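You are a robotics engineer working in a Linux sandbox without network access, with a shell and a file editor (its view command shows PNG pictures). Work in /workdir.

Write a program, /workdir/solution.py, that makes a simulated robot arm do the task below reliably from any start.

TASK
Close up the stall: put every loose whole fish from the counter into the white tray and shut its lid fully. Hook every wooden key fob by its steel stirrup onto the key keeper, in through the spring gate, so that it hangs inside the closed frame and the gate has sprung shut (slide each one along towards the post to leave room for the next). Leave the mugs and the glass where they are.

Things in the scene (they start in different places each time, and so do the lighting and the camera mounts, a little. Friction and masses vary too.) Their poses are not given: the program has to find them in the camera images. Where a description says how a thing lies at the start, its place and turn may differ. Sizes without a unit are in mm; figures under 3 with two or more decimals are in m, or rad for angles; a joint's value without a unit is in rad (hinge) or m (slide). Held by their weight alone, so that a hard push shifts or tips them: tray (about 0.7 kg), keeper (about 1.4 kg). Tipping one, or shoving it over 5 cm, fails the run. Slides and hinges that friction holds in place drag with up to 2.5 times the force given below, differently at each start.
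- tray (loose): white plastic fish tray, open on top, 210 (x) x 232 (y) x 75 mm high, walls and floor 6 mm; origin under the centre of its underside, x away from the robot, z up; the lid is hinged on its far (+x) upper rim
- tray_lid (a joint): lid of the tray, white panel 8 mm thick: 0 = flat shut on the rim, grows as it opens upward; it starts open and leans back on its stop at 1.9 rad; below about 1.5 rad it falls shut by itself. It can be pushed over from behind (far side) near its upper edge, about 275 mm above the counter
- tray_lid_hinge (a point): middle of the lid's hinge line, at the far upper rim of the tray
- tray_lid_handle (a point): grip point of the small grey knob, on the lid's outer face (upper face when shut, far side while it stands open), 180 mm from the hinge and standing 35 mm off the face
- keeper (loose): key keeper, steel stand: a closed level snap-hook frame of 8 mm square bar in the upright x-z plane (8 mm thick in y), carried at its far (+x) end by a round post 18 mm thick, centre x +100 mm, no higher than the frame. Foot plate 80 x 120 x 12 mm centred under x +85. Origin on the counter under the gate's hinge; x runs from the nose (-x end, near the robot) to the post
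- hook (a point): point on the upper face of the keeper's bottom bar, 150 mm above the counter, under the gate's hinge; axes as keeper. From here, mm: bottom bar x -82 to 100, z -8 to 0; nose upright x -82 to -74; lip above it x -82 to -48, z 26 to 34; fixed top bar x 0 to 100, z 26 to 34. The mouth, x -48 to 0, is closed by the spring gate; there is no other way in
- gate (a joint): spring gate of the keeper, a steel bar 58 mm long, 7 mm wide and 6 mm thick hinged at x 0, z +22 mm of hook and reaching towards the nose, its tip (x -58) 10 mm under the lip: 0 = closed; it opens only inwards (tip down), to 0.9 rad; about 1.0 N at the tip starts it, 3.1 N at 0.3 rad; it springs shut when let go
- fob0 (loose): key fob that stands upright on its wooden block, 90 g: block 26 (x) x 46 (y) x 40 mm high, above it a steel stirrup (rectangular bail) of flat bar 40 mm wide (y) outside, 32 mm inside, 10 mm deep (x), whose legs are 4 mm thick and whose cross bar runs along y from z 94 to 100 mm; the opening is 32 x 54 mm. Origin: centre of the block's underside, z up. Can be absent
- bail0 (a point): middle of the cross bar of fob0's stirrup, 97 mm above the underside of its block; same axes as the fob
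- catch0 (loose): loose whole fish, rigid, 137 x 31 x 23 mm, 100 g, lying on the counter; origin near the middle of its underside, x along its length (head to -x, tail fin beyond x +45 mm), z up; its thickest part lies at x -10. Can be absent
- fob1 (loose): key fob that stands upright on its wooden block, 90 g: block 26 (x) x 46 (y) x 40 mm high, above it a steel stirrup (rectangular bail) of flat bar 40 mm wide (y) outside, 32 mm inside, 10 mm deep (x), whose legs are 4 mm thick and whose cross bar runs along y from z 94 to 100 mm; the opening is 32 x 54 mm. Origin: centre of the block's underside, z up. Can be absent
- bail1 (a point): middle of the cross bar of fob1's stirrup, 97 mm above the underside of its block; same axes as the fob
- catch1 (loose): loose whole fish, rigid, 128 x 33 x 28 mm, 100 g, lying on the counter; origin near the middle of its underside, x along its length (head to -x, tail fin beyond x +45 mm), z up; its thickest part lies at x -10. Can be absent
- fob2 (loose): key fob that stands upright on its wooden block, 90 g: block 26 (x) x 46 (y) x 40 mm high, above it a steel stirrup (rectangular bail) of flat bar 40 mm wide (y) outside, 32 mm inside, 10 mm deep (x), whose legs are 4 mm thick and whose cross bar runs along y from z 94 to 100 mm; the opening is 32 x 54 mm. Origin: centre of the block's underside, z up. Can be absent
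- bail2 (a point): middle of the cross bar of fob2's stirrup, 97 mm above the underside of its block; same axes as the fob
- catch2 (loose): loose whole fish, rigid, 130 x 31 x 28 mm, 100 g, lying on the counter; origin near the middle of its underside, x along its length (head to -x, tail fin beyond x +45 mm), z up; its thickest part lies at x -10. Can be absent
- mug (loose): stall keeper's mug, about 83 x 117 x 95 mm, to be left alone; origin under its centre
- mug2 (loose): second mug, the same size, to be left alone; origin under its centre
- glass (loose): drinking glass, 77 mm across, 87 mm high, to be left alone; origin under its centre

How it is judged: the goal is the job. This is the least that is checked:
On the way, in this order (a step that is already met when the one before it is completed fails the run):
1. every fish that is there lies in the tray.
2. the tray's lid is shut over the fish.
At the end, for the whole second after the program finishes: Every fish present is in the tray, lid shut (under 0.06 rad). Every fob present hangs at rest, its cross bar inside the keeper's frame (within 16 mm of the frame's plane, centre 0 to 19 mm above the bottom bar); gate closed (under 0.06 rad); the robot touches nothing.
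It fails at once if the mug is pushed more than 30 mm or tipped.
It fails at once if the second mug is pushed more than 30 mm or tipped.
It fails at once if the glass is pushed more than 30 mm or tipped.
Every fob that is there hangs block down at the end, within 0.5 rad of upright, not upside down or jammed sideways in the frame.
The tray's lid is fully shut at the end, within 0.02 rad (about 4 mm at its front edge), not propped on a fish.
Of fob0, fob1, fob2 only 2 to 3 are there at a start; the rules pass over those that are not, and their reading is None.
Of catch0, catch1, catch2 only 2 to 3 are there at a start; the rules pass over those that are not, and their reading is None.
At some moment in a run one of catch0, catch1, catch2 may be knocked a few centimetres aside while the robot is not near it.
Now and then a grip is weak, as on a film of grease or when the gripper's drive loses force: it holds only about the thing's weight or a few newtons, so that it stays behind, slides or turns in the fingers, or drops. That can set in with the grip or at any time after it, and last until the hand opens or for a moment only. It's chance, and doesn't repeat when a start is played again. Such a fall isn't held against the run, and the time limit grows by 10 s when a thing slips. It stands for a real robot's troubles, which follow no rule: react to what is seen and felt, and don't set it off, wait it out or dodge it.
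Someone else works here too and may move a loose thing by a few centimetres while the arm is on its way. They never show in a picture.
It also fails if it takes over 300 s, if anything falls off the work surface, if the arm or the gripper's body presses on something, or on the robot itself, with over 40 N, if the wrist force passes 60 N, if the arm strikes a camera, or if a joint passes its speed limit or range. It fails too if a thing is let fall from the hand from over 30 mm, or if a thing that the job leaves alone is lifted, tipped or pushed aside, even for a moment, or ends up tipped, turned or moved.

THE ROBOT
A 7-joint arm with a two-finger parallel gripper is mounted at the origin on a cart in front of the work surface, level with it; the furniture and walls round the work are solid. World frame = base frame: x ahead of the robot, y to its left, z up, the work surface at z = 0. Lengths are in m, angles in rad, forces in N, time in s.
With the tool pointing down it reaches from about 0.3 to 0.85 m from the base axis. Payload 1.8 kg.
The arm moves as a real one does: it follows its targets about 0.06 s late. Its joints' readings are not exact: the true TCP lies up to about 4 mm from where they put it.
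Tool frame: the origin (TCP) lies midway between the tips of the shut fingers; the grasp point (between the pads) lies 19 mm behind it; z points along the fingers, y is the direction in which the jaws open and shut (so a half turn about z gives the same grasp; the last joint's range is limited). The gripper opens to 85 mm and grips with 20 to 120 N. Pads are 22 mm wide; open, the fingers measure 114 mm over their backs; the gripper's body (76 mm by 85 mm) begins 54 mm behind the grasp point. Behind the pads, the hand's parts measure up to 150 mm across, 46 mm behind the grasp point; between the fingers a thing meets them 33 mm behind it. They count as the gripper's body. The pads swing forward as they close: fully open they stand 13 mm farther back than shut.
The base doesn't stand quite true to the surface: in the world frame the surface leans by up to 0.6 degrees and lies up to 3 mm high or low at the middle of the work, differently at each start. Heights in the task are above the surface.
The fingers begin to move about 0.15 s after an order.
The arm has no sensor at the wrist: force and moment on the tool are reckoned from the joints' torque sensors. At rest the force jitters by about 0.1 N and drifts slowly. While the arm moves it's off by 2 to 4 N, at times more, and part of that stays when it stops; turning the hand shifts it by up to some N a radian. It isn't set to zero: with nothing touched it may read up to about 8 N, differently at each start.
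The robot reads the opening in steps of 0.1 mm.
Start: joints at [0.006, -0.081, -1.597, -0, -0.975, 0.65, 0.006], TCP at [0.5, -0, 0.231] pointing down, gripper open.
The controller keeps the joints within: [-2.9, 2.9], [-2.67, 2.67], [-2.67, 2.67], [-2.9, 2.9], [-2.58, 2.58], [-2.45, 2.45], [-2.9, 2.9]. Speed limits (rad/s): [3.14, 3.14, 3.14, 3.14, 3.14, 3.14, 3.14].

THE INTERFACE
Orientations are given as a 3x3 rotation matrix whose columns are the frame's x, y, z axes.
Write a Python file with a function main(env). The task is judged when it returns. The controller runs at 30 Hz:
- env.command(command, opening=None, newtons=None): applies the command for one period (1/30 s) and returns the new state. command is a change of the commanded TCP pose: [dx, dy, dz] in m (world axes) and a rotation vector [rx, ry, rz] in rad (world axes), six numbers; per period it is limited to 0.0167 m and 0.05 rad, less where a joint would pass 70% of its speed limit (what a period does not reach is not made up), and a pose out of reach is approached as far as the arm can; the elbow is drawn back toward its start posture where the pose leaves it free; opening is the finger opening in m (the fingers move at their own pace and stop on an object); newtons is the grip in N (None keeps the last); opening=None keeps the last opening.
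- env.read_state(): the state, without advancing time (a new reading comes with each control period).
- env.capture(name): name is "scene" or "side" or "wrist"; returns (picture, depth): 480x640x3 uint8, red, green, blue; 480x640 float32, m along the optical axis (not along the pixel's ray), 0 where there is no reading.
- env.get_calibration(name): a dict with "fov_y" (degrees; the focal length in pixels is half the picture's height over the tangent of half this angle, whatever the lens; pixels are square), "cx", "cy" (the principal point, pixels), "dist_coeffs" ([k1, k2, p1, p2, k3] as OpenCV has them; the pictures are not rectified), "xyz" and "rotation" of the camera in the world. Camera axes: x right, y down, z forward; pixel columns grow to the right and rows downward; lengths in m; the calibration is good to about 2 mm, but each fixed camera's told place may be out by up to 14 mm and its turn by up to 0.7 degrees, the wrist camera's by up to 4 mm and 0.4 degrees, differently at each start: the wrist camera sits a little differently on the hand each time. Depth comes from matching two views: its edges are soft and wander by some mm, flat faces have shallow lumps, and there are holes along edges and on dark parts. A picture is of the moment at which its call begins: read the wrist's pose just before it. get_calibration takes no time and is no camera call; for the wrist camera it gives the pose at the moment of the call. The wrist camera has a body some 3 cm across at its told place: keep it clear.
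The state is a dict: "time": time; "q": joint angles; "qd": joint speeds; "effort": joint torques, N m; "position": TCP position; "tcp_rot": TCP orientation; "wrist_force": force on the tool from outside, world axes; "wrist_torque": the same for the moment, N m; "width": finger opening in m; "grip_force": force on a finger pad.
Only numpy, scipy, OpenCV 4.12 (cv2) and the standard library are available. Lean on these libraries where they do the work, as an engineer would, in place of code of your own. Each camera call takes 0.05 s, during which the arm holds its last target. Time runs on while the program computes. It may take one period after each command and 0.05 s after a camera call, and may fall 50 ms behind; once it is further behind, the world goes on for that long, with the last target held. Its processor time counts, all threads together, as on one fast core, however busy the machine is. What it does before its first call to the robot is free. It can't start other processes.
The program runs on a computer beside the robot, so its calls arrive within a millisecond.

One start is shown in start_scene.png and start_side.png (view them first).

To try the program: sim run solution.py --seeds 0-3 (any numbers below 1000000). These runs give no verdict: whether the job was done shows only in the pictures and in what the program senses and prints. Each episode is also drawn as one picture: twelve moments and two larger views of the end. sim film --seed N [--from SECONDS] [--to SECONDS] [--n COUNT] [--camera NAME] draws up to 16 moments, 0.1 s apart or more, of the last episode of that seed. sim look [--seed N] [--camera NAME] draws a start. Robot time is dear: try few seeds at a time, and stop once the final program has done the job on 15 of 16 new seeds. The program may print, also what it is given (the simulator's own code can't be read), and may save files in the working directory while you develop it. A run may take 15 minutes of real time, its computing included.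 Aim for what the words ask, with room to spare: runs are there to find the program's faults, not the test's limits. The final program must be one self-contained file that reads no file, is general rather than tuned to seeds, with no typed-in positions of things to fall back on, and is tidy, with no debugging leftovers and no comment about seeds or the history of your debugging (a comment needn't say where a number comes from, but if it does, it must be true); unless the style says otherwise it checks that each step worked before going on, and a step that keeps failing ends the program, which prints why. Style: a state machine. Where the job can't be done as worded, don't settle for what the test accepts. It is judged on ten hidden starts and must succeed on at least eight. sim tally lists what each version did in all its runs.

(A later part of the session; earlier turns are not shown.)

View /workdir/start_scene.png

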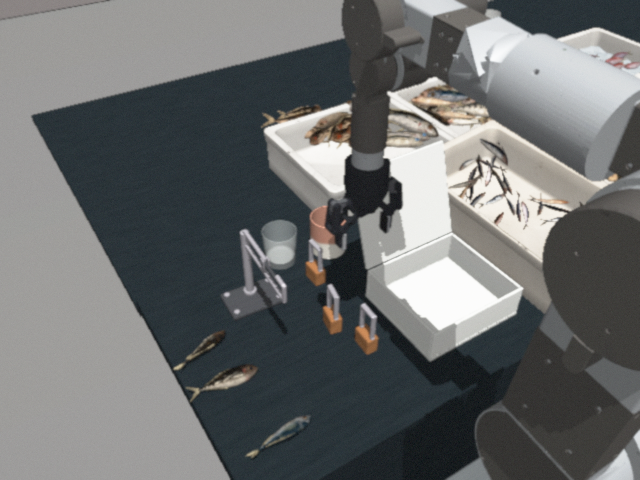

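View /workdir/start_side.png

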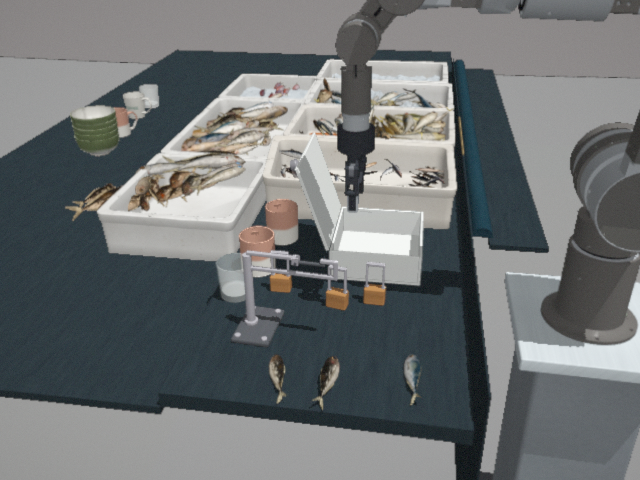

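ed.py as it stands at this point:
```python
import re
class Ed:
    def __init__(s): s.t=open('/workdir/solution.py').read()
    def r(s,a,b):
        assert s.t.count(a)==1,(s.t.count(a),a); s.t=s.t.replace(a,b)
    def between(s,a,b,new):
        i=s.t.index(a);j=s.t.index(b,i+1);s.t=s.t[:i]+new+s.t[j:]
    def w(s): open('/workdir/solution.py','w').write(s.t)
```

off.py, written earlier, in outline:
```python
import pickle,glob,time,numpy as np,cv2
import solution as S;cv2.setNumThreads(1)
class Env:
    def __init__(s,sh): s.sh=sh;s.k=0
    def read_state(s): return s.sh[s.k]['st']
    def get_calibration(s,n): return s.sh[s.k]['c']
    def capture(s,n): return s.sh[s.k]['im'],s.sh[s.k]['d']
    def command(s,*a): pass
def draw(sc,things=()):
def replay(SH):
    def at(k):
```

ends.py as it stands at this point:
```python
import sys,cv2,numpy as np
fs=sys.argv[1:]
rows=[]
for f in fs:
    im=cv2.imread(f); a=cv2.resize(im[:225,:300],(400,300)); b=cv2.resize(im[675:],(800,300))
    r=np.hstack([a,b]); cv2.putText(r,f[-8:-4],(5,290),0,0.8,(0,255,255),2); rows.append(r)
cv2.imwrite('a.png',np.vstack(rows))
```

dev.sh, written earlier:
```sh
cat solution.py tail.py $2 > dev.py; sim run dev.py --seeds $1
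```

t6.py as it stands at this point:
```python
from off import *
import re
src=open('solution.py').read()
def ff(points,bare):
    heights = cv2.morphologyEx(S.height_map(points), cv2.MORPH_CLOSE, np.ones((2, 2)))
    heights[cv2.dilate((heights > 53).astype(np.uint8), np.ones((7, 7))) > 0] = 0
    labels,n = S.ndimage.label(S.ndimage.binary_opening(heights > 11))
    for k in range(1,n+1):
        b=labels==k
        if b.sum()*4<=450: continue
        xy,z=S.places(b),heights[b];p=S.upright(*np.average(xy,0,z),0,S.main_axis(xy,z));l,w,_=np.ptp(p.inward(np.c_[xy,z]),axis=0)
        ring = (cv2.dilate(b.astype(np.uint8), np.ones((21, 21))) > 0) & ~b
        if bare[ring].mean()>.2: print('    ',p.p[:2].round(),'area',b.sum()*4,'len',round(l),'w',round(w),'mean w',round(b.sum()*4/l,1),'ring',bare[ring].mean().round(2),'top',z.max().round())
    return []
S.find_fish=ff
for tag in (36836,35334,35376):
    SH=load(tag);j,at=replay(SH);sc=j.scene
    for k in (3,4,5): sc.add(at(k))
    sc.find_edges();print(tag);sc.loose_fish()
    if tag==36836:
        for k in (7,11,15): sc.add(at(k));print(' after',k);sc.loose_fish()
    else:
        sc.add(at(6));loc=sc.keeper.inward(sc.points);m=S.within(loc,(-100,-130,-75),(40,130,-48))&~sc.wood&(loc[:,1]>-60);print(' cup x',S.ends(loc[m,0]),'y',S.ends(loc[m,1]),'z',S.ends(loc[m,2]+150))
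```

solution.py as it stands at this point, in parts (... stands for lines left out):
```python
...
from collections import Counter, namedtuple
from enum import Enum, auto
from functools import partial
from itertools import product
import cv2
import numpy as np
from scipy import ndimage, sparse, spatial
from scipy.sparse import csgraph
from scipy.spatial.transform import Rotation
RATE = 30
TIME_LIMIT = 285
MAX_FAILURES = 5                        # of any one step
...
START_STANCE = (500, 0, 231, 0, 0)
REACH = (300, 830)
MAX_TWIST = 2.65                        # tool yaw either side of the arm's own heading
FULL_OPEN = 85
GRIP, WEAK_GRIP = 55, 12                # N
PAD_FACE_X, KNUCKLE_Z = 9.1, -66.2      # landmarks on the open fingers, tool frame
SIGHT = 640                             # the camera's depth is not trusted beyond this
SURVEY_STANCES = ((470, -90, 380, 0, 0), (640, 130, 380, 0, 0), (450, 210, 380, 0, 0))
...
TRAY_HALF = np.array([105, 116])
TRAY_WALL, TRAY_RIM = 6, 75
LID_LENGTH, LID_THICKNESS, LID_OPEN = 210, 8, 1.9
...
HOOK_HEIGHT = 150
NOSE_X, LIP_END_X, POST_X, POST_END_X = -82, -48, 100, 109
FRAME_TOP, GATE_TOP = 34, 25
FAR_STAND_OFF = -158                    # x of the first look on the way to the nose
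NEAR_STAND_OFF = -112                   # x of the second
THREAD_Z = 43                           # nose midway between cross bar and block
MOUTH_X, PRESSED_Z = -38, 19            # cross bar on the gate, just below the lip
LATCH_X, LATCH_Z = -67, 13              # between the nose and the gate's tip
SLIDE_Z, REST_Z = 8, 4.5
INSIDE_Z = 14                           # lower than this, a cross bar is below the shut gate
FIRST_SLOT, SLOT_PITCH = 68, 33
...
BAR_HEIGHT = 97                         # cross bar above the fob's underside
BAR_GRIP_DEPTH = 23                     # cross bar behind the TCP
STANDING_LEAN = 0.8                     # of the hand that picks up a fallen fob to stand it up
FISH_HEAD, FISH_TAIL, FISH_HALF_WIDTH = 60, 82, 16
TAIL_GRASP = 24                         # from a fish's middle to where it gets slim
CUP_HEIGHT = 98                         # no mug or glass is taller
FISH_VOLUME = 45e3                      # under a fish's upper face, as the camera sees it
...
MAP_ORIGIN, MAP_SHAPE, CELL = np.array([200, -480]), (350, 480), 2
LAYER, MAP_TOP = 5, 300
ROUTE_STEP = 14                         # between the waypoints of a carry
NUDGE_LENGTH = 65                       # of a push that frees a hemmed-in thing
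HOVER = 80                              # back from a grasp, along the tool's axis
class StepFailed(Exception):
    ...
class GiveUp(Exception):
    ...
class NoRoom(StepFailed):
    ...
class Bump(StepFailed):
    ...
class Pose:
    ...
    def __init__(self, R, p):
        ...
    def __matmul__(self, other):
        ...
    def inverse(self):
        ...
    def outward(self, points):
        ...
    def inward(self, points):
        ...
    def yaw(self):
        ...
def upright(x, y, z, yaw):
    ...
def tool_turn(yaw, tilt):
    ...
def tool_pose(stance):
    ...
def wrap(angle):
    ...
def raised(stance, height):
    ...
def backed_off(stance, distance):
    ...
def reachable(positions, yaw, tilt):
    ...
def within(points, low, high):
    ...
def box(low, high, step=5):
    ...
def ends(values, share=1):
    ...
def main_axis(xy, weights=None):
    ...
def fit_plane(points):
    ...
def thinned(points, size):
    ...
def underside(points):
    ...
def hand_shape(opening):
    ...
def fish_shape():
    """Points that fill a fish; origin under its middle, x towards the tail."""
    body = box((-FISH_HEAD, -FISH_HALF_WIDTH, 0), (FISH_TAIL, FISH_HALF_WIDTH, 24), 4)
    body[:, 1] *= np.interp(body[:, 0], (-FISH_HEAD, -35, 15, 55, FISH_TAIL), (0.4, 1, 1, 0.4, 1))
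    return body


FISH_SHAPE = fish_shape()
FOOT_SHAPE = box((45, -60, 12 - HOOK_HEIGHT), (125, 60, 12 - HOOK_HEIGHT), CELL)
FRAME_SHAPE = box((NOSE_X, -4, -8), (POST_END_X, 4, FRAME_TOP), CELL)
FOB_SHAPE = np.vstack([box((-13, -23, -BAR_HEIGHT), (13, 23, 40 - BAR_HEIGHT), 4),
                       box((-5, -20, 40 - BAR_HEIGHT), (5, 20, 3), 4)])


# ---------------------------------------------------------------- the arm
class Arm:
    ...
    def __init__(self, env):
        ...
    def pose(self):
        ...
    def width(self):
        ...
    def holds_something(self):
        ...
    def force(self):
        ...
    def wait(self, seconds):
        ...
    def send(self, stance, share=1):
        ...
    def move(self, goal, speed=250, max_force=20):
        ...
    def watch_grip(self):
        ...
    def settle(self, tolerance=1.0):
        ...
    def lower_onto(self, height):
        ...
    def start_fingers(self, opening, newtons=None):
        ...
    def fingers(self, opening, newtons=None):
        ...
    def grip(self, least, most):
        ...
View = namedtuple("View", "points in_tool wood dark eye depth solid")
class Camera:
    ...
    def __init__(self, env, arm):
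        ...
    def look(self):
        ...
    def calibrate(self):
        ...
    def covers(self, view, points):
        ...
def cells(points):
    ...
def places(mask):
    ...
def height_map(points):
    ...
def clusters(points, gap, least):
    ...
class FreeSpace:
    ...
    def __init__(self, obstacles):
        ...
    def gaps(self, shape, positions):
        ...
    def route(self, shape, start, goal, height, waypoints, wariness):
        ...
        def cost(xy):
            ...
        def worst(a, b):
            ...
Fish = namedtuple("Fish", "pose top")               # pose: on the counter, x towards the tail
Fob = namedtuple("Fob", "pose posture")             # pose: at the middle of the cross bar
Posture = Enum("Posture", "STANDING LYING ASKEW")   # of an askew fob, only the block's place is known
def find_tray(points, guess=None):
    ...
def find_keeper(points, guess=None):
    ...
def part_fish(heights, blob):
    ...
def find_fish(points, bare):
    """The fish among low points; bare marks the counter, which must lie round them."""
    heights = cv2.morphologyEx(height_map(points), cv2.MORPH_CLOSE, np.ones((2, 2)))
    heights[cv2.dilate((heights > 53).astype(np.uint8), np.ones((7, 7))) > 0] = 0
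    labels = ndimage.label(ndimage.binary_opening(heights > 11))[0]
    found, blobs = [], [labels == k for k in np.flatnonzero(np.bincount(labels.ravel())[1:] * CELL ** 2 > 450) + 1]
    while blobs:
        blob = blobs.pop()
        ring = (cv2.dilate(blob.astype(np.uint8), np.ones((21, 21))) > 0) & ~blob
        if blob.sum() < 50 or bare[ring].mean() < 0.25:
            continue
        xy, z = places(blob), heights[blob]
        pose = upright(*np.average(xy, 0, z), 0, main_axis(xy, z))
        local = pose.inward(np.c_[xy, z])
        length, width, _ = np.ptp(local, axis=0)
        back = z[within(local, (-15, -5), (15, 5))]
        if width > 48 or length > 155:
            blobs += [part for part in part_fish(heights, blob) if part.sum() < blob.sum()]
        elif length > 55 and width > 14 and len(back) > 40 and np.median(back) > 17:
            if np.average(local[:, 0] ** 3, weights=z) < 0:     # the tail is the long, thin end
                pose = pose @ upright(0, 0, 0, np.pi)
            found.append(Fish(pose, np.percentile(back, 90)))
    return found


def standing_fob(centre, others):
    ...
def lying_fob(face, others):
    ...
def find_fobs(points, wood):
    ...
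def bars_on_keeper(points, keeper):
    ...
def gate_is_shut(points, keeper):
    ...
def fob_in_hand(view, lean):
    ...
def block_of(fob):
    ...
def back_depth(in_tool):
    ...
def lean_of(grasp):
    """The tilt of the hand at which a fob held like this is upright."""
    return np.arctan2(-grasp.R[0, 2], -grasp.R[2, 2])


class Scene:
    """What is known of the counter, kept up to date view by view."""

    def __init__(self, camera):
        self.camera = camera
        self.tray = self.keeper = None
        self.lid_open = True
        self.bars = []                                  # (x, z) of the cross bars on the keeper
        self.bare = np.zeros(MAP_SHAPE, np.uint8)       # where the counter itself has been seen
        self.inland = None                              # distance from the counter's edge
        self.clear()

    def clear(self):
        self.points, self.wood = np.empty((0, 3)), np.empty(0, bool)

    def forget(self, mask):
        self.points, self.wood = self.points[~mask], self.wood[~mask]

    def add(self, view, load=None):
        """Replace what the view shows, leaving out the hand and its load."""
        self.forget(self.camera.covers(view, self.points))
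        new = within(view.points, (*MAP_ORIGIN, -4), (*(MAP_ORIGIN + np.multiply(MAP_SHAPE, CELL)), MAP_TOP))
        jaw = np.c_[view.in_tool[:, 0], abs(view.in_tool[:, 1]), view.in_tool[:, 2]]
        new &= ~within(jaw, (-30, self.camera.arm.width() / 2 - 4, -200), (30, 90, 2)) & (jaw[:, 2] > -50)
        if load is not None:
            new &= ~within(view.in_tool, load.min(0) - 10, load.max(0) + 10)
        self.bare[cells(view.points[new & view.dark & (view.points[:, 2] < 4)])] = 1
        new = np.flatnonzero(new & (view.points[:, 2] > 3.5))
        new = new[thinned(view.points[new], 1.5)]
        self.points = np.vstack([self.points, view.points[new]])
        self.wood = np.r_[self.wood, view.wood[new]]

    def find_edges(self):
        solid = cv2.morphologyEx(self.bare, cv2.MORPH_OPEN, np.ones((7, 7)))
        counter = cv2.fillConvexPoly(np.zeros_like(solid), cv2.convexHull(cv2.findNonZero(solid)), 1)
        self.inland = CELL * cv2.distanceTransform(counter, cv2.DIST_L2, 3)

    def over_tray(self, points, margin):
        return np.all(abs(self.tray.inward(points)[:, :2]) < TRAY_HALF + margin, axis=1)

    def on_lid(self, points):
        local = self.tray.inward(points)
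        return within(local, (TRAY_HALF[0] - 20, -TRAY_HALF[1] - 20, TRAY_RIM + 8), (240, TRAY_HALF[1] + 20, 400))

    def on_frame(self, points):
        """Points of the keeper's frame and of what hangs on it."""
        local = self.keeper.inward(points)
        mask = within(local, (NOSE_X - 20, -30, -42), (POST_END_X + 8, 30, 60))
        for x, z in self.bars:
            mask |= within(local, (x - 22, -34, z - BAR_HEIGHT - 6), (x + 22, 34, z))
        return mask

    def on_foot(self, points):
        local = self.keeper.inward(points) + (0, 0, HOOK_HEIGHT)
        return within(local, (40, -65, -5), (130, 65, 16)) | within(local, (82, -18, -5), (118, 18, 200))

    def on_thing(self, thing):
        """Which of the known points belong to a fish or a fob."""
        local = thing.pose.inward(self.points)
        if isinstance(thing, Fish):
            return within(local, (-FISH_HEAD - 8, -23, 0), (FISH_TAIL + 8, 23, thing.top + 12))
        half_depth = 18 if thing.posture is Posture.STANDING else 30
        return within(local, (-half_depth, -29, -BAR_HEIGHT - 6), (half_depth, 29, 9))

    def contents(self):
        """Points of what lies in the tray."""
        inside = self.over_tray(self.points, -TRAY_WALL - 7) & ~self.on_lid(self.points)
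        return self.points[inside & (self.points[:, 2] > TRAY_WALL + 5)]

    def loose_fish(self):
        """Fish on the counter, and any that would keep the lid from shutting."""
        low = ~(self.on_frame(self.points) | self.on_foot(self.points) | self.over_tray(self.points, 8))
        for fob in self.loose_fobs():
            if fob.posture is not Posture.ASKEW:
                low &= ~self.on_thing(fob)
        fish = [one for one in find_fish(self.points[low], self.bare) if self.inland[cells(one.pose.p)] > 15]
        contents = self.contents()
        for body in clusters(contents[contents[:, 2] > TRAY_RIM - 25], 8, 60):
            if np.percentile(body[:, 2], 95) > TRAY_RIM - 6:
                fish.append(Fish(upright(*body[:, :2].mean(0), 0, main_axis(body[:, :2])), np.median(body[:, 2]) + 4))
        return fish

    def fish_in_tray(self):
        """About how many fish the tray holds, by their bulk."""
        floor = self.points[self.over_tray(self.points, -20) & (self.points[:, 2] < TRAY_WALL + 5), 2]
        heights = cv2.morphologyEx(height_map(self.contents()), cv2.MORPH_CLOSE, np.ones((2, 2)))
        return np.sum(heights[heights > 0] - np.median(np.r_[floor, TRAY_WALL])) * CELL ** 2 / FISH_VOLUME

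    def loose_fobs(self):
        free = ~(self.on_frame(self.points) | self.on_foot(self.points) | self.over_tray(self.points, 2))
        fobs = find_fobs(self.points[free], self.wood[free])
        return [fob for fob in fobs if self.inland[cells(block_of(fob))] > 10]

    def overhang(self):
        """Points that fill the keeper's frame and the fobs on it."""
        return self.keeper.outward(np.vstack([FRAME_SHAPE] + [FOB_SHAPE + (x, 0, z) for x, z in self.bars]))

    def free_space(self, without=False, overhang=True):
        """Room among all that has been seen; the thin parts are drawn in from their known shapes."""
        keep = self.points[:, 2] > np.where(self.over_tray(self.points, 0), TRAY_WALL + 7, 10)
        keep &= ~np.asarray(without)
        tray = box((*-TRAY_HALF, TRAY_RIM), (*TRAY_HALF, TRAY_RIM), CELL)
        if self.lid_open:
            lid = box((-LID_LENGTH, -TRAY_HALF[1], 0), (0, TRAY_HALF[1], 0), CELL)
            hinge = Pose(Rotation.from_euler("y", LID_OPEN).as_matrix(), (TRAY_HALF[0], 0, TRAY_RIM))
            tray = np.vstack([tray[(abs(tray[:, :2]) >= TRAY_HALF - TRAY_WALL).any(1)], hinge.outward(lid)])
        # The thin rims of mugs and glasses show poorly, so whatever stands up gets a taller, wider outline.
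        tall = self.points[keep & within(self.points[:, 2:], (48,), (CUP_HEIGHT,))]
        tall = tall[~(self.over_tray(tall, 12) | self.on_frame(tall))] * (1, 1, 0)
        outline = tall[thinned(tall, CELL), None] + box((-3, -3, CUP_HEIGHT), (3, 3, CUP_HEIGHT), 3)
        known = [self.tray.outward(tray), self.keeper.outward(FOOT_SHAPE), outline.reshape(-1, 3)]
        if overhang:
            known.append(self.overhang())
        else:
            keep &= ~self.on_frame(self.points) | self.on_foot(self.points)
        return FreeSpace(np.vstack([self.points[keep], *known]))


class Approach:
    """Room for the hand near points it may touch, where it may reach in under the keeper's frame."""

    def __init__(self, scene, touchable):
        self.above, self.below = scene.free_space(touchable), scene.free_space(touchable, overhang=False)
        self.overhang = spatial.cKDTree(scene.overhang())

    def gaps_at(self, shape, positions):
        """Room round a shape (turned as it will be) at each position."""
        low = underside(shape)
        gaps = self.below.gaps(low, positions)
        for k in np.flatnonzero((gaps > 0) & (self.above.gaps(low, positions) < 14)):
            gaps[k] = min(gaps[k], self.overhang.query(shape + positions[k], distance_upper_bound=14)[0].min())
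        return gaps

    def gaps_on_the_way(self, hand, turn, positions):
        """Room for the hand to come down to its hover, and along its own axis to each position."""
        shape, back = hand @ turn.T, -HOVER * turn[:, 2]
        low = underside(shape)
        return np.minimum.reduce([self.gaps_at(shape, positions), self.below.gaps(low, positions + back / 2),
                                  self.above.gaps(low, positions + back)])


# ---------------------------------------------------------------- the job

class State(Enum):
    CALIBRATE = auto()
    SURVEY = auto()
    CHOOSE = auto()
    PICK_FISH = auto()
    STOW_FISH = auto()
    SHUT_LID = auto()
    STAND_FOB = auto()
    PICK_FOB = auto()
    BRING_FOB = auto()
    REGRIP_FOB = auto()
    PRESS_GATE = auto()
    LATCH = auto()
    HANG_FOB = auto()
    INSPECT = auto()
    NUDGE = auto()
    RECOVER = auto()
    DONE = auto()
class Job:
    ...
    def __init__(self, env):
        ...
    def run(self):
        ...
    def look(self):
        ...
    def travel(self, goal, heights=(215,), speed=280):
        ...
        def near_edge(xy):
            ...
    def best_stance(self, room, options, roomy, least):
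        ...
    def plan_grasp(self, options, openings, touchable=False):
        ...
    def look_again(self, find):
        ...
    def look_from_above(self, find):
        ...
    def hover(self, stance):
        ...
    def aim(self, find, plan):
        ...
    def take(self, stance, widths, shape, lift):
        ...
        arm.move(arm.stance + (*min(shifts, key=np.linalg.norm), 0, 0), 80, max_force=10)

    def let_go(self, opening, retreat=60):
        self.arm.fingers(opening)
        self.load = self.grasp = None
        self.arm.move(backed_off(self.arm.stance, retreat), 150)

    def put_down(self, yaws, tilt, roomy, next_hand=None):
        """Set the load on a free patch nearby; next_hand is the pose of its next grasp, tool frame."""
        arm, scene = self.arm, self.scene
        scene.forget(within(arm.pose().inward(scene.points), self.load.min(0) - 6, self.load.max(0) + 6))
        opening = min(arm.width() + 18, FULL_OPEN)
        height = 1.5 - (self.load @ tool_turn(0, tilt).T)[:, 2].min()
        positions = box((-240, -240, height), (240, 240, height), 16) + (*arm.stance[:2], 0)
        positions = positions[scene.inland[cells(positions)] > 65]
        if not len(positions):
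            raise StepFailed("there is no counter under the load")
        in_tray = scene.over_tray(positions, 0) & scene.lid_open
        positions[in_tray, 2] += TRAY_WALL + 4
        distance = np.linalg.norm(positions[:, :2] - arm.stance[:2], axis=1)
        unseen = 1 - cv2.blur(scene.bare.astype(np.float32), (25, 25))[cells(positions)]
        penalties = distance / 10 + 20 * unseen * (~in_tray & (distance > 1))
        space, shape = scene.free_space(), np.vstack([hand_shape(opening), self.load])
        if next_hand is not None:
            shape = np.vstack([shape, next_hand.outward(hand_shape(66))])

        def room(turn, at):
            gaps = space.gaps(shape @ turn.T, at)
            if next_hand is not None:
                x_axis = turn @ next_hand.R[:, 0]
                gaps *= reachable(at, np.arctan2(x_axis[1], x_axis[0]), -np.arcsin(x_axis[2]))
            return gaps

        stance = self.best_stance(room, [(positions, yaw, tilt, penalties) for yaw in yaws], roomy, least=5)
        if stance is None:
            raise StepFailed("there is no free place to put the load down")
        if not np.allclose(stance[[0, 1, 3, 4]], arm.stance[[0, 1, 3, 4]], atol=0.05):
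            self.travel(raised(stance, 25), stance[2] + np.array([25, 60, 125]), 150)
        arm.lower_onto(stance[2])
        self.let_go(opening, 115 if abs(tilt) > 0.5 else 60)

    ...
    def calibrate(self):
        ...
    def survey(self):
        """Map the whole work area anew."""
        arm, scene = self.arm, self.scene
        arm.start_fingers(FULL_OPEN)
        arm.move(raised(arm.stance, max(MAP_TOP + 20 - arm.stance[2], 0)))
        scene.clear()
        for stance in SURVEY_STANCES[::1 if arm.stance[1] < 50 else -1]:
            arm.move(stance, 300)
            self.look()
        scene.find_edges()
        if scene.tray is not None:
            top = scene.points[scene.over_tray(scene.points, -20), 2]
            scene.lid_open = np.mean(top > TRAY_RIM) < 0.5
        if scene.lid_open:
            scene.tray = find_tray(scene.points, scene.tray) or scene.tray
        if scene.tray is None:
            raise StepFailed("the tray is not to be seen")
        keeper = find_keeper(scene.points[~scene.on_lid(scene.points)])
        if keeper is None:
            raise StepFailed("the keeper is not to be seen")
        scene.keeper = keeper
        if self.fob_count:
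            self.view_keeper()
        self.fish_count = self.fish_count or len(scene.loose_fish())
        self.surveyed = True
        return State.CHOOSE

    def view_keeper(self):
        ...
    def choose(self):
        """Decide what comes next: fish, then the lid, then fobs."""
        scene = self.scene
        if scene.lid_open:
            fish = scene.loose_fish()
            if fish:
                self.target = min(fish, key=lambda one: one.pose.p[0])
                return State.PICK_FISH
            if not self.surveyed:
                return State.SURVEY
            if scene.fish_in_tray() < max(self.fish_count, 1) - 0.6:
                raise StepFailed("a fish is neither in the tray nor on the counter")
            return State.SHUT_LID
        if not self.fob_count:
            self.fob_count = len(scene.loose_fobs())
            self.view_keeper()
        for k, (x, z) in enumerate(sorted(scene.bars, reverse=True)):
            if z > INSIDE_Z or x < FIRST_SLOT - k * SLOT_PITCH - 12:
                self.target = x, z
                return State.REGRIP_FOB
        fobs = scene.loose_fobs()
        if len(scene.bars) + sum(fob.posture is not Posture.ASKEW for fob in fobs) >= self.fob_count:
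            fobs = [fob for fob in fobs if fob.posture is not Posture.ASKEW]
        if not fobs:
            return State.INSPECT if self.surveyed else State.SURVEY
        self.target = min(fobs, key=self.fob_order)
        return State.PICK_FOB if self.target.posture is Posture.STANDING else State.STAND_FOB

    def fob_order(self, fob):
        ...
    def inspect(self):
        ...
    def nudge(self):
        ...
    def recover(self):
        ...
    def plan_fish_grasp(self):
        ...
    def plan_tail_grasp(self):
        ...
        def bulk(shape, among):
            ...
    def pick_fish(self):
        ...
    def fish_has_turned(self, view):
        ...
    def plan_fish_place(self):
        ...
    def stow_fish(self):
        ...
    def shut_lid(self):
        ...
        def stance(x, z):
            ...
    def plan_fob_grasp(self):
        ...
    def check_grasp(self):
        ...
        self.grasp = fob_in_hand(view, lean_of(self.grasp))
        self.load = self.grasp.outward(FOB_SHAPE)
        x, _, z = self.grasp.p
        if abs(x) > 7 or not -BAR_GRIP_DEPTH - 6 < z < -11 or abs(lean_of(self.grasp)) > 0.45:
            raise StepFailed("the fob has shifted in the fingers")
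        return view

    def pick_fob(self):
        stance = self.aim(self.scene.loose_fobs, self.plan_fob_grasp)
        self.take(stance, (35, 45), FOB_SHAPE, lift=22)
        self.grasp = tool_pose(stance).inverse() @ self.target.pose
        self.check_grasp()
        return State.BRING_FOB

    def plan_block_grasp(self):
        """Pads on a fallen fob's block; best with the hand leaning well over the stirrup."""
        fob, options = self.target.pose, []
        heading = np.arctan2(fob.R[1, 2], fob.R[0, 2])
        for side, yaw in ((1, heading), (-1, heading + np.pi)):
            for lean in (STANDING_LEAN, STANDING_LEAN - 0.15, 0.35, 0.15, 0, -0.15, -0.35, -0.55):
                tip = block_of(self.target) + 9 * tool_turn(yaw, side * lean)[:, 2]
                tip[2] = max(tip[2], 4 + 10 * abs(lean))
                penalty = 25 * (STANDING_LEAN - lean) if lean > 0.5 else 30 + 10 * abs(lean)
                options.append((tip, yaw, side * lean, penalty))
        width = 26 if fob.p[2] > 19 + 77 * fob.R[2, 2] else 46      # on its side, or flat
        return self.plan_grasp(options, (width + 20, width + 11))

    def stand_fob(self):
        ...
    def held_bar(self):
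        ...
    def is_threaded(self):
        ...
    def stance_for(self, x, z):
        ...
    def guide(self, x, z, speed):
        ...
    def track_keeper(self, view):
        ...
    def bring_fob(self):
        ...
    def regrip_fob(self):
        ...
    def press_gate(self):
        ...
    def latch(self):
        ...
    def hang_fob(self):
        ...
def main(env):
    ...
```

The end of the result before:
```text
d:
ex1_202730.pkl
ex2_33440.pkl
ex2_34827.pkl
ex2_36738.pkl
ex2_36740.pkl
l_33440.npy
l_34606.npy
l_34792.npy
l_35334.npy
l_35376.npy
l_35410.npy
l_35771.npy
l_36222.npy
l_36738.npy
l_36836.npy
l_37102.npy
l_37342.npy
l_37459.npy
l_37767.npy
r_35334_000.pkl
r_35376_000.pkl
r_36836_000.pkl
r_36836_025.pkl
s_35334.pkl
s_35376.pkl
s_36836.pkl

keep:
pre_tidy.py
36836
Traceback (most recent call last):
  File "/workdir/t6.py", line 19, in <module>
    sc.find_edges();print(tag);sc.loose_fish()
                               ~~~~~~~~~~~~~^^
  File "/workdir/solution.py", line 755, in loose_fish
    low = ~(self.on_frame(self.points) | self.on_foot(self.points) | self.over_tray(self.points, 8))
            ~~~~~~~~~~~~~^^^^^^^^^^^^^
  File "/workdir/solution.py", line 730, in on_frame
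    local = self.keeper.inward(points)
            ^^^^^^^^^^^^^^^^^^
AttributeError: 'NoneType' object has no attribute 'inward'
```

```bash
cd /workdir && sed -i 's/    sc.find_edges();print(tag)/    at(6);sc.find_edges();print(tag)/' t6.py && python3 t6.py
```

```text
36836
     [370. 249.] area 1880 len 96 w 28 mean w 19.5 ring 0.9 top 23.0
     [514. 286.] area 2004 len 89 w 34 mean w 22.6 ring 0.96 top 23.0
     [620. 276.] area 1908 len 97 w 27 mean w 19.6 ring 0.88 top 23.0
     [ 740. -185.] area 532 len 76 w 15 mean w 7.0 ring 0.63 top 51.0
 after 7
     [374. 255.] area 2172 len 103 w 29 mean w 21.1 ring 0.91 top 26.0
     [515. 292.] area 1992 len 96 w 29 mean w 20.7 ring 0.89 top 25.0
     [620. 276.] area 1908 len 97 w 27 mean w 19.6 ring 0.88 top 23.0
     [ 740. -185.] area 532 len 76 w 15 mean w 7.0 ring 0.63 top 51.0
 after 11
     [372. 249.] area 1376 len 86 w 21 mean w 16.1 ring 0.97 top 26.0
     [517. 291.] area 2280 len 105 w 30 mean w 21.8 ring 0.9 top 25.0
     [620. 286.] area 2568 len 119 w 32 mean w 21.6 ring 0.85 top 26.0
     [ 740. -185.] area 532 len 76 w 15 mean w 7.0 ring 0.63 top 51.0
 after 15
     [372. 249.] area 1376 len 86 w 21 mean w 16.1 ring 0.97 top 26.0
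     [619. 284.] area 2408 len 121 w 29 mean w 19.9 ring 0.86 top 25.0
     [ 740. -185.] area 532 len 76 w 15 mean w 7.0 ring 0.63 top 51.0
     [750. 212.] area 1124 len 56 w 35 mean w 20.0 ring 0.29 top 28.0
35334
     [418. 282.] area 2148 len 102 w 30 mean w 21.0 ring 0.87 top 25.0
     [518. 276.] area 2172 len 96 w 30 mean w 22.6 ring 0.97 top 23.0
     [612. 279.] area 1792 len 87 w 29 mean w 20.6 ring 0.97 top 24.0
 cup x [-74.64   8.27] y [-46.83  52.31] z [75.28 93.08]
35376
     [421. 276.] area 1948 len 102 w 28 mean w 19.0 ring 0.88 top 25.0
     [497. 289.] area 2216 len 97 w 33 mean w 23.0 ring 0.9 top 33.0
     [595. 246.] area 1956 len 59 w 51 mean w 33.1 ring 0.58 top 28.0
     [668. 251.] area 1536 len 89 w 26 mean w 17.3 ring 0.7 top 23.0
 cup x [-48.74  26.65] y [ 59.04 129.78] z [75.04 84.26]
```

```bash
cd /workdir && python3 - <<'E'
from ed import *
e=Ed()
e.r('''        back = z[within(local, (-15, -5), (15, 5))]
''','''        back = z[within(local, (-15, -5), (15, 5))]
        plump = len(xy) * CELL ** 2 > 12 * length               # unlike a strip of a mug's wall
''')
e.r("elif length > 55 and width > 14 and len(back)","elif length > 55 and plump and len(back)")
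e.r('''FOOT_SHAPE = box(''','''LID_SHAPE = np.vstack([box((-LID_LENGTH, -TRAY_HALF[1], 0), (0, TRAY_HALF[1], 0), CELL),
                       box((-195, -15, 0), (-165, 15, 54), CELL)])      # with its knob; origin at the hinge
FOOT_SHAPE = box(''')
e.r('''            lid = box((-LID_LENGTH, -TRAY_HALF[1], 0), (0, TRAY_HALF[1], 0), CELL)
''','')
e.r("hinge.outward(lid)])","hinge.outward(LID_SHAPE)])")
e.r('''    def on_thing(self, thing):''','''    def in_lane(self, points, margin=5):
        """Which points lie in the way of a fob's block, from the stand-off to the post."""
        low = np.array([FAR_STAND_OFF - 13, -23, REST_Z - BAR_HEIGHT])
        high = np.array([FIRST_SLOT + 13, 23, 100 - HOOK_HEIGHT])
        return within(self.keeper.inward(points), low - margin, high + margin)

    def lane_is_blocked(self):
        """Whether something other than a fob stands in the lane."""
        mask = self.in_lane(self.points) & ~(self.wood | self.on_frame(self.points) | self.on_foot(self.points))
        for fob in self.loose_fobs():
            mask &= np.linalg.norm(self.points[:, :2] - block_of(fob)[:2], axis=1) > 40
        return mask.sum() > 60

    def on_thing(self, thing):''')
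e.r('''    STAND_FOB = auto()
''','''    STAND_FOB = auto()
    SET_FOB_ASIDE = auto()
''')
e.r('''    def put_down(self, yaws, tilt, roomy, next_hand=None):''','''    def put_down(self, yaws, tilt, roomy, next_hand=None, off_lane=False):''')
e.r('''        positions = positions[scene.inland[cells(positions)] > 65]
''','''        positions = positions[(scene.inland[cells(positions)] > 65) & ~(off_lane & scene.in_lane(positions, 45))]
''')
e.r('''            self.view_keeper()
        for k, (x, z)''','''            self.view_keeper()
        if scene.lane_is_blocked():
            raise StepFailed("a thing to be left alone stands under the keeper, where the fobs must pass")
        for k, (x, z)''')
e.r('''        self.target = min(fobs, key=self.fob_order)
''','''        in_the_way = [fob for fob in fobs if fob.posture is Posture.STANDING
                      and scene.in_lane(fob.pose.outward(FOB_SHAPE)).any()]
        self.target = min(in_the_way or fobs, key=self.fob_order)
        if len(in_the_way) > 1:
            return State.SET_FOB_ASIDE
''')
e.between('''    def pick_fob(self):''','''    def plan_block_grasp''','''    def lift_fob(self):
        stance = self.aim(self.scene.loose_fobs, self.plan_fob_grasp)
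        self.take(stance, (35, 45), FOB_SHAPE, lift=22)
        self.grasp = tool_pose(stance).inverse() @ self.target.pose
        self.check_grasp()

    def pick_fob(self):
        self.lift_fob()
        return State.BRING_FOB

    def set_fob_aside(self):
        """Of two fobs that stand in the lane, put one out of the other's way."""
        self.lift_fob()
        self.put_down([self.arm.stance[3]], lean_of(self.grasp), roomy=30, off_lane=True)
        return State.SURVEY

''')
e.w()
E
awk 'length>120' solution.py; cat > t7.py <<'E'
from off import *
for tag in (36836,35334,35376):
    SH=load(tag);j,at=replay(SH);sc=j.scene
    for k in (3,4,5,6): sc.add(at(k))
    sc.find_edges();print(tag,len(sc.loose_fish()),len(sc.loose_fobs()),sc.lane_is_blocked(),sc.in_lane(sc.points).sum())
    t=time.time();sc.free_space();print(time.time()-t)
    H=S.height_map(sc.points)
    for c in {36836:[(750,212)],35376:[(595,246)]}.get(tag,[]):
        m=np.linalg.norm(sc.points[:,:2]-c,axis=1)<12;print('glass floor',np.percentile(sc.points[m,2],(10,50,90)))
print(S.Rotation.from_euler('y',1.9).apply([(-180,0,43),(-210,0,0)]))
E
python3 t7.py
```

```text
36836 3 3 False 0
0.11437034606933594
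glass floor [ 8.02  9.33 10.64]
35334 3 2 True 1757
0.11529874801635742
35376 3 2 False 0
0.11647510528564453
glass floor [ 9.85 11.04 12.45]
[[ 98.88   0.   156.43]
 [ 67.89   0.   198.72]]
```

```bash
cd /workdir && rm -f d/r_*; cat > short.py <<'E'

def SETUP(job,rec):
    ch=job.choose
    def choose():
        sc=job.scene
        if rec.tag not in (36836,35334):
            fi,fo=sc.loose_fish(),sc.loose_fobs()
            print('RESULT fish',len(fi),[round(f.top) for f in fi],'fobs',len(fo),[f.posture.name[0] for f in fo],'blocked',sc.lane_is_blocked(),'in lane',sum(sc.in_lane(f.pose.outward(FOB_SHAPE)).any() for f in fo),'aside',[round(sc.keeper.inward(f.pose.p)[1]) for f in fo])
            raise GiveUp('short')
        if not sc.lid_open: print('lane',(sc.in_lane(sc.points)&~(sc.wood|sc.on_frame(sc.points)|sc.on_foot(sc.points))).sum())
        r=ch()
        if r is State.PICK_FOB and not hasattr(rec,'once'): rec.once=1;return State.SET_FOB_ASIDE
        return r
    job.choose=choose
E
sh dev.sh 109,110,200-219 short.py > o3.txt; awk '/^seed 200:/{exit} {print}' o3.txt | cut -c1-200; grep -E "^seed 2[0-9]+:|RESULT|Trace|Error" o3.txt | cut -c1-200 | paste - - | sed 's/ran ([^)]*)//'
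```

```text
seed 109: ran (160.57 s, 6.4 s of it while the program computed)
  peaks (forces smoothed over 0.04 s; joint_speed as a share of its limit): {'wrist_N': 5.7, 'joint_speed': 0.61}
  printed:
    tag 36836
    0.1 #0 calibrate 
    2.5 #3 survey 
    6.2 #6 choose [370.29 250.39   0.  ] 20.540575
    6.2 #6 pick_fish [374.31 257.11  49.    -1.43   0.  ] 24.6 None
    12.5 #8 stow_fish 0.87
    21.8 #10 choose [515.58 289.49   0.  ] 24.60707
    21.8 #10 pick_fish [516.83 291.21  49.    -1.48   0.  ] 26.8 None
    28.1 #12 stow_fish 1.85
    37.6 #14 choose [619.65 286.     0.  ] 24.367682
    37.7 #14 pick_fish [619.1  284.39  49.    -1.33   0.  ] 26.4 None
    44.0 #16 stow_fish 2.84
    54.4 #18 choose [619.1  284.39   0.  ] 24.184935
    54.4 #18 survey 
    60.1 #21 choose [619.1  284.39   0.  ] 24.184935
    60.2 #21 shut_lid 
    66.7 #23 survey 
    lane 0
    71.3 #26 choose [564.5   52.07  95.71] Posture.STANDING
    72.6 #27 set_fob_aside 
    79.7 #29 survey 
    lane 0
    87.1 #33 choose [565.12  52.35  95.79] Posture.STANDING
    87.2 #33 pick_fob [564.37  53.09  94.33  -1.39   0.  ] 38.9 [ -0.05   0.   -23.79]
    92.6 #35 bring_fob [-38.04   0.23  43.19] [ -0.15   0.   -23.89] 0.011 [519.23 162.91 150.59] 0.019
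    99.7 #37 press_gate [-37.63   0.06  19.6 ] [ -0.18   0.   -23.88] 0.005 [519.23 162.91 150.59] 0.019
    101.3 #39 latch [-67.14  -0.04  13.16] [ -0.13   0.   -23.88] 0.011 [519.23 162.91 150.59] 0.019
    103.0 #40 hang_fob [67.74  3.17] [520.52 160.84 149.21]
    lane 0
    109.1 #41 choose [456.96  42.79  96.73] Posture.STANDING
    109.2 #41 pick_fob [456.12  41.34  95.15   1.5    0.  ] 38.9 [ -0.06   0.   -23.61]
    114.8 #43 bring_fob [-37.95   0.01  43.21] [  0.11   0.   -23.65] 0.007 [519.16 162.81 150.63] 0.019
    120.9 #45 press_gate [-37.53  -0.32  19.74] [ -0.07   0.   -23.64] -0.002 [519.16 162.81 150.63] 0.019
    122.6 #47 latch [-66.95   0.05  13.16] [  0.15   0.   -23.62] 0.012 [519.16 162.81 150.63] 0.019
    124.3 #48 hang_fob [35.07  2.93 68.72  3.15] [519.76 160.71 149.17]
    lane 0
    130.2 #49 choose [441.81 -15.33  95.9 ] Posture.STANDING
    130.2 #49 pick_fob [441.12 -15.82  94.96   1.55   0.  ] 38.9 [  0.35   0.   -23.49]
    135.8 #51 bring_fob [-38.04   0.27  43.19] [  0.44   0.   -23.52] 0.015 [519.77 162.79 150.7 ] 0.019
    142.0 #53 press_gate [-37.64   0.23  19.63] [  0.44   0.   -23.49] 0.01 [519.77 162.79 150.7 ] 0.019
    143.6 #55 latch [-67.14  -0.01  13.11] [  0.47   0.   -23.46] 0.016 [519.77 162.79 150.7 ] 0.019
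    145.3 #56 hang_fob [ 2.74  2.9  34.05  3.1  67.73  3.08] [520.11 160.91 149.18]
    lane 0
    150.3 #57 choose [441.12 -15.82  95.96] Posture.STANDING
    150.3 #57 survey 
    lane 0
    156.7 #61 choose [441.12 -15.82  95.96] Posture.STANDING
    156.7 #61 inspect [ 2.1   3.21 34.07  3.21 68.41  3.12] [520.35 160.59 149.07]
    Done: 3 fish under the shut lid, 3 fobs on the keeper.
    dips []
    real 366 captures 62 49
seed 110: ran (103.32 s, 3.9 s of it while the program computed)
  peaks (forces smoothed over 0.04 s; joint_speed as a share of its limit): {'wrist_N': 3.37, 'joint_speed': 0.6}; upsets: ['catch1 knocked at 52.8 s']
  printed:
    tag 35334
    0.0 #0 calibrate 
    2.4 #3 survey 
    6.2 #6 choose [418.01 281.53   0.  ] 22.592443
    6.2 #6 pick_fish [421.33 286.34  49.    -1.45   0.  ] 26.9 None
    12.7 #8 stow_fish 1.06
    21.7 #10 choose [521.39 285.03   0.  ] 24.192316
    21.8 #10 pick_fish [521.95 283.06  49.    -1.57   0.  ] 26.6 None
    27.9 #12 stow_fish 2.11
    36.8 #14 choose [615.26 283.     0.  ] 22.957272
    36.9 #14 pick_fish [615.66 281.33  49.    -1.69   0.  ] 24.6 None
    43.0 #16 stow_fish 2.89
    54.1 #18 choose [615.66 281.33   0.  ] 22.757452
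    54.1 #18 survey 
    58.5 #21 choose [615.66 281.33   0.  ] 22.757452
    58.6 #21 shut_lid 
    65.1 #23 survey 
    lane 624
    70 s, CHOOSE: a thing to be left alone stands under the keeper, where the fobs must pass
    71.2 #27 recover 
    72.6 #27 survey 
    lane 1778
    79 s, CHOOSE: a thing to be left alone stands under the keeper, where the fobs must pass
    78.9 #31 recover 
    80.2 #31 survey 
    lane 1744
    87 s, CHOOSE: a thing to be left alone stands under the keeper, where the fobs must pass
    86.7 #35 recover 
    88.0 #35 survey 
    lane 1759
    94 s, CHOOSE: a thing to be left alone stands under the keeper, where the fobs must pass
    94.3 #39 recover 
    95.6 #39 survey 
    lane 1773
    102 s, CHOOSE: a thing to be left alone stands under the keeper, where the fobs must pass
    Stopped: CHOOSE keeps failing: a thing to be left alone stands under the keeper, where the fobs must pass.
    dips []
    real 239 captures 43 34
seed 200: 	    RESULT fish 3 [22, 22, 23] fobs 3 ['S', 'S', 'S'] blocked False in lane 0 aside [-119, -116, -117]
seed 201: 	    RESULT fish 2 [22, 24] fobs 3 ['S', 'S', 'S'] blocked False in lane 0 aside [-138, -174, -132]
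seed 202: 	    RESULT fish 2 [22, 22] fobs 3 ['S', 'S', 'S'] blocked False in lane 0 aside [-188, -127, -95]
seed 203: 	    RESULT fish 2 [23, 24] fobs 2 ['S', 'S'] blocked False in lane 0 aside [-84, -115]
seed 204: 	    RESULT fish 3 [23, 23, 23] fobs 2 ['S', 'S'] blocked False in lane 0 aside [-165, -124]
seed 205: 	    RESULT fish 3 [22, 21, 24] fobs 3 ['S', 'S', 'S'] blocked False in lane 1 aside [-28, -120, -121]
seed 206: 	    RESULT fish 2 [23, 22] fobs 2 ['S', 'S'] blocked False in lane 0 aside [-185, -127]
seed 207: 	    RESULT fish 2 [22, 23] fobs 3 ['S', 'S', 'S'] blocked False in lane 0 aside [-98, -165, -152]
seed 208: 	    RESULT fish 3 [22, 22, 22] fobs 3 ['S', 'S', 'S'] blocked False in lane 0 aside [-145, -85, -142]
seed 209: 	    RESULT fish 2 [23, 23] fobs 3 ['S', 'S', 'S'] blocked False in lane 0 aside [-92, -160, -114]
seed 210: 	    RESULT fish 3 [21, 22, 23] fobs 3 ['S', 'S', 'S'] blocked False in lane 0 aside [-123, -59, -117]
seed 211: 	    RESULT fish 3 [24, 23, 22] fobs 2 ['S', 'S'] blocked False in lane 0 aside [-163, -122]
seed 212: 	    RESULT fish 3 [23, 24, 23] fobs 2 ['S', 'S'] blocked False in lane 0 aside [-113, -171]
seed 213: 	    RESULT fish 3 [23, 22, 23] fobs 3 ['S', 'S', 'S'] blocked False in lane 0 aside [-120, -166, -103]
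seed 214: 	    RESULT fish 3 [22, 24, 23] fobs 2 ['S', 'S'] blocked False in lane 0 aside [-72, -80]
seed 215: 	    RESULT fish 3 [23, 23, 24] fobs 3 ['S', 'S', 'S'] blocked False in lane 0 aside [-81, -130, -156]
seed 216: 	    RESULT fish 2 [22, 23] fobs 3 ['S', 'S', 'S'] blocked False in lane 0 aside [-115, -115, -102]
seed 217: 	    RESULT fish 3 [22, 23, 23] fobs 3 ['S', 'S', 'S'] blocked False in lane 0 aside [-190, -120, -112]
seed 218: 	    RESULT fish 3 [21, 22, 21] fobs 2 ['S', 'S'] blocked False in lane 0 aside [-70, -97]
seed 219: 	    RESULT fish 2 [23, 23] fobs 3 ['S', 'S', 'S'] blocked False in lane 0 aside [-156, -107, -186]
```

```bash
cd /workdir && sim run solution.py --seeds 205,210,214,218 > f4.txt; cat f4.txt; python3 ends.py $(grep -o '/workdir/pics/film[^ ]*png' f4.txt); sim tally | tail -2
```

View /workdir/a.png

```text
seed 205: ran (146.37 s, 5.92 s of it while the program computed)
  peaks (forces smoothed over 0.04 s; joint_speed as a share of its limit): {'wrist_N': 4.63, 'joint_speed': 0.61}; upsets: ['catch0 was moved 21 mm at 7.9 s', 'catch0 knocked at 20.9 s']
  printed:
    Done: 3 fish under the shut lid, 3 fobs on the keeper.
seed 210: ran (164.95 s, 5.38 s of it while the program computed)
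  peaks (forces smoothed over 0.04 s; joint_speed as a share of its limit): {'wrist_N': 5.74, 'joint_speed': 0.43}; upsets: ['catch0 was moved 23 mm at 8.4 s', 'catch1 knocked at 45.2 s']
  printed:
    60 s, PICK_FISH: the thing is no longer where it was seen
    70 s, PICK_FISH: the thing is no longer where it was seen
    Done: 3 fish under the shut lid, 3 fobs on the keeper.
seed 214: ran (83.25 s, 8.37 s of it while the program computed)
  peaks (forces smoothed over 0.04 s; joint_speed as a share of its limit): {'wrist_N': 4.47, 'joint_speed': 0.61}; upsets: ['catch0 was moved 24 mm at 7.8 s', 'catch2 knocked at 23.3 s']
  printed:
    40 s, PICK_FISH: there is no room for the hand round the thing
    44 s, NUDGE: there is no way to push the thing clear
    50 s, PICK_FISH: there is no room for the hand round the thing
    53 s, NUDGE: there is no way to push the thing clear
    60 s, PICK_FISH: there is no room for the hand round the thing
    63 s, NUDGE: there is no way to push the thing clear
    70 s, PICK_FISH: there is no room for the hand round the thing
    72 s, NUDGE: there is no way to push the thing clear
    79 s, PICK_FISH: there is no room for the hand round the thing
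    Stopped: PICK_FISH keeps failing: there is no room for the hand round the thing.
seed 218: ran (138.61 s, 4.84 s of it while the program computed)
  peaks (forces smoothed over 0.04 s; joint_speed as a share of its limit): {'wrist_N': 4.76, 'joint_speed': 0.63}; upsets: ['catch0 was moved 30 mm at 7.8 s', 'catch1 knocked at 15.1 s']
  printed:
    104 s, PRESS_GATE: the cross bar did not get below the lip
    Done: 3 fish under the shut lid, 2 fobs on the keeper.
seed 205 drawn, picture: /workdir/pics/film_75_205.png
seed 210 drawn, picture: /workdir/pics/film_75_210.png
seed 214 drawn, picture: /workdir/pics/film_75_214.png
seed 218 drawn, picture: /workdir/pics/film_75_218.png
4 run
version 12, dev.py: 22 runs, on seeds 109-110,200-219; peak wrist force 6 N, highest fall 12 mm, largest shift of a thing to be left alone 0 mm
version 13, solution.py as it stands: 4 runs, on seeds 205,210,214,218; peak wrist force 6 N, highest fall 14 mm, largest shift of a thing to be left alone 0 mm
```

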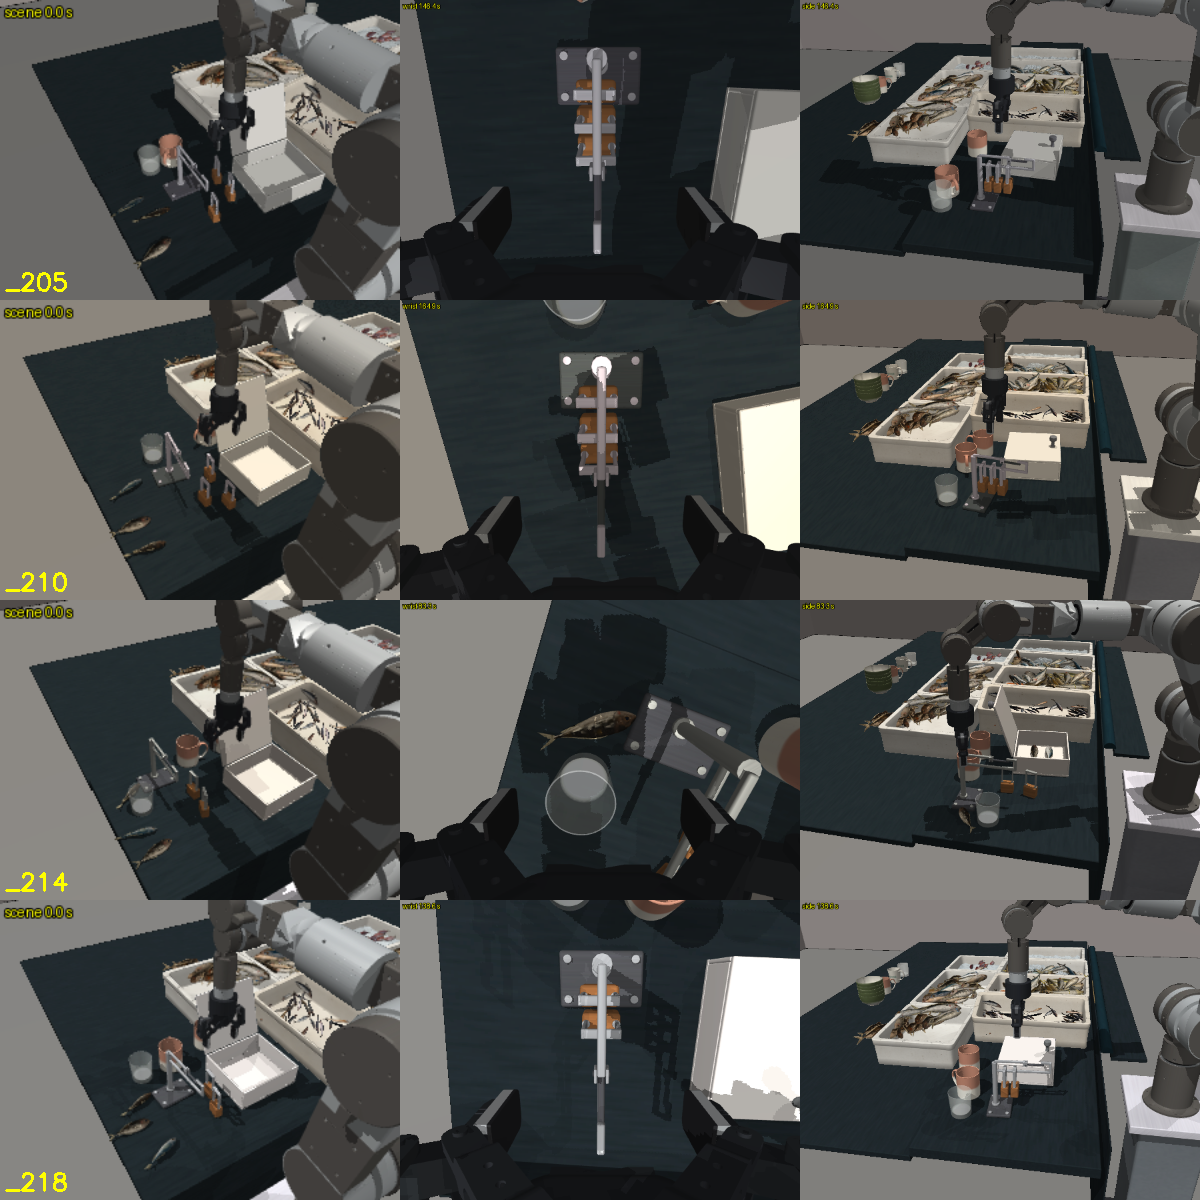

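```bash
cd /workdir && sim film --seed 210 --from 52 --to 82 --n 16 --camera wrist; python3 - <<'E'
import numpy as np
L=np.load('d/l_36836.npy');m=L[:,8]>5
import itertools
idx=np.flatnonzero(m);g=np.split(idx,np.flatnonzero(np.diff(idx)>1)+1)
for k in g: print(L[k[0],0].round(1),L[k[-1],0].round(1),'width',np.median(L[k,7]).round(4),'force',np.percentile(L[k,8],(10,50,90)).round(1))
E
```

```text
picture: /workdir/pics/part_7_210.png
11.4 18.9 width 0.0246 force [53.7 53.8 53.8]
27.0 34.8 width 0.0268 force [54.1 54.1 54.1]
43.0 51.7 width 0.0264 force [54.1 54.1 54.1]
77.2 78.8 width 0.0389 force [56.4 56.4 56.5]
91.8 106.8 width 0.0389 force [56.5 56.5 56.7]
114.1 127.9 width 0.0389 force [55.7 55.7 56. ]
135.1 148.0 width 0.0389 force [56.1 56.1 56.5]
```

View /workdir/pics/part_7_210.png

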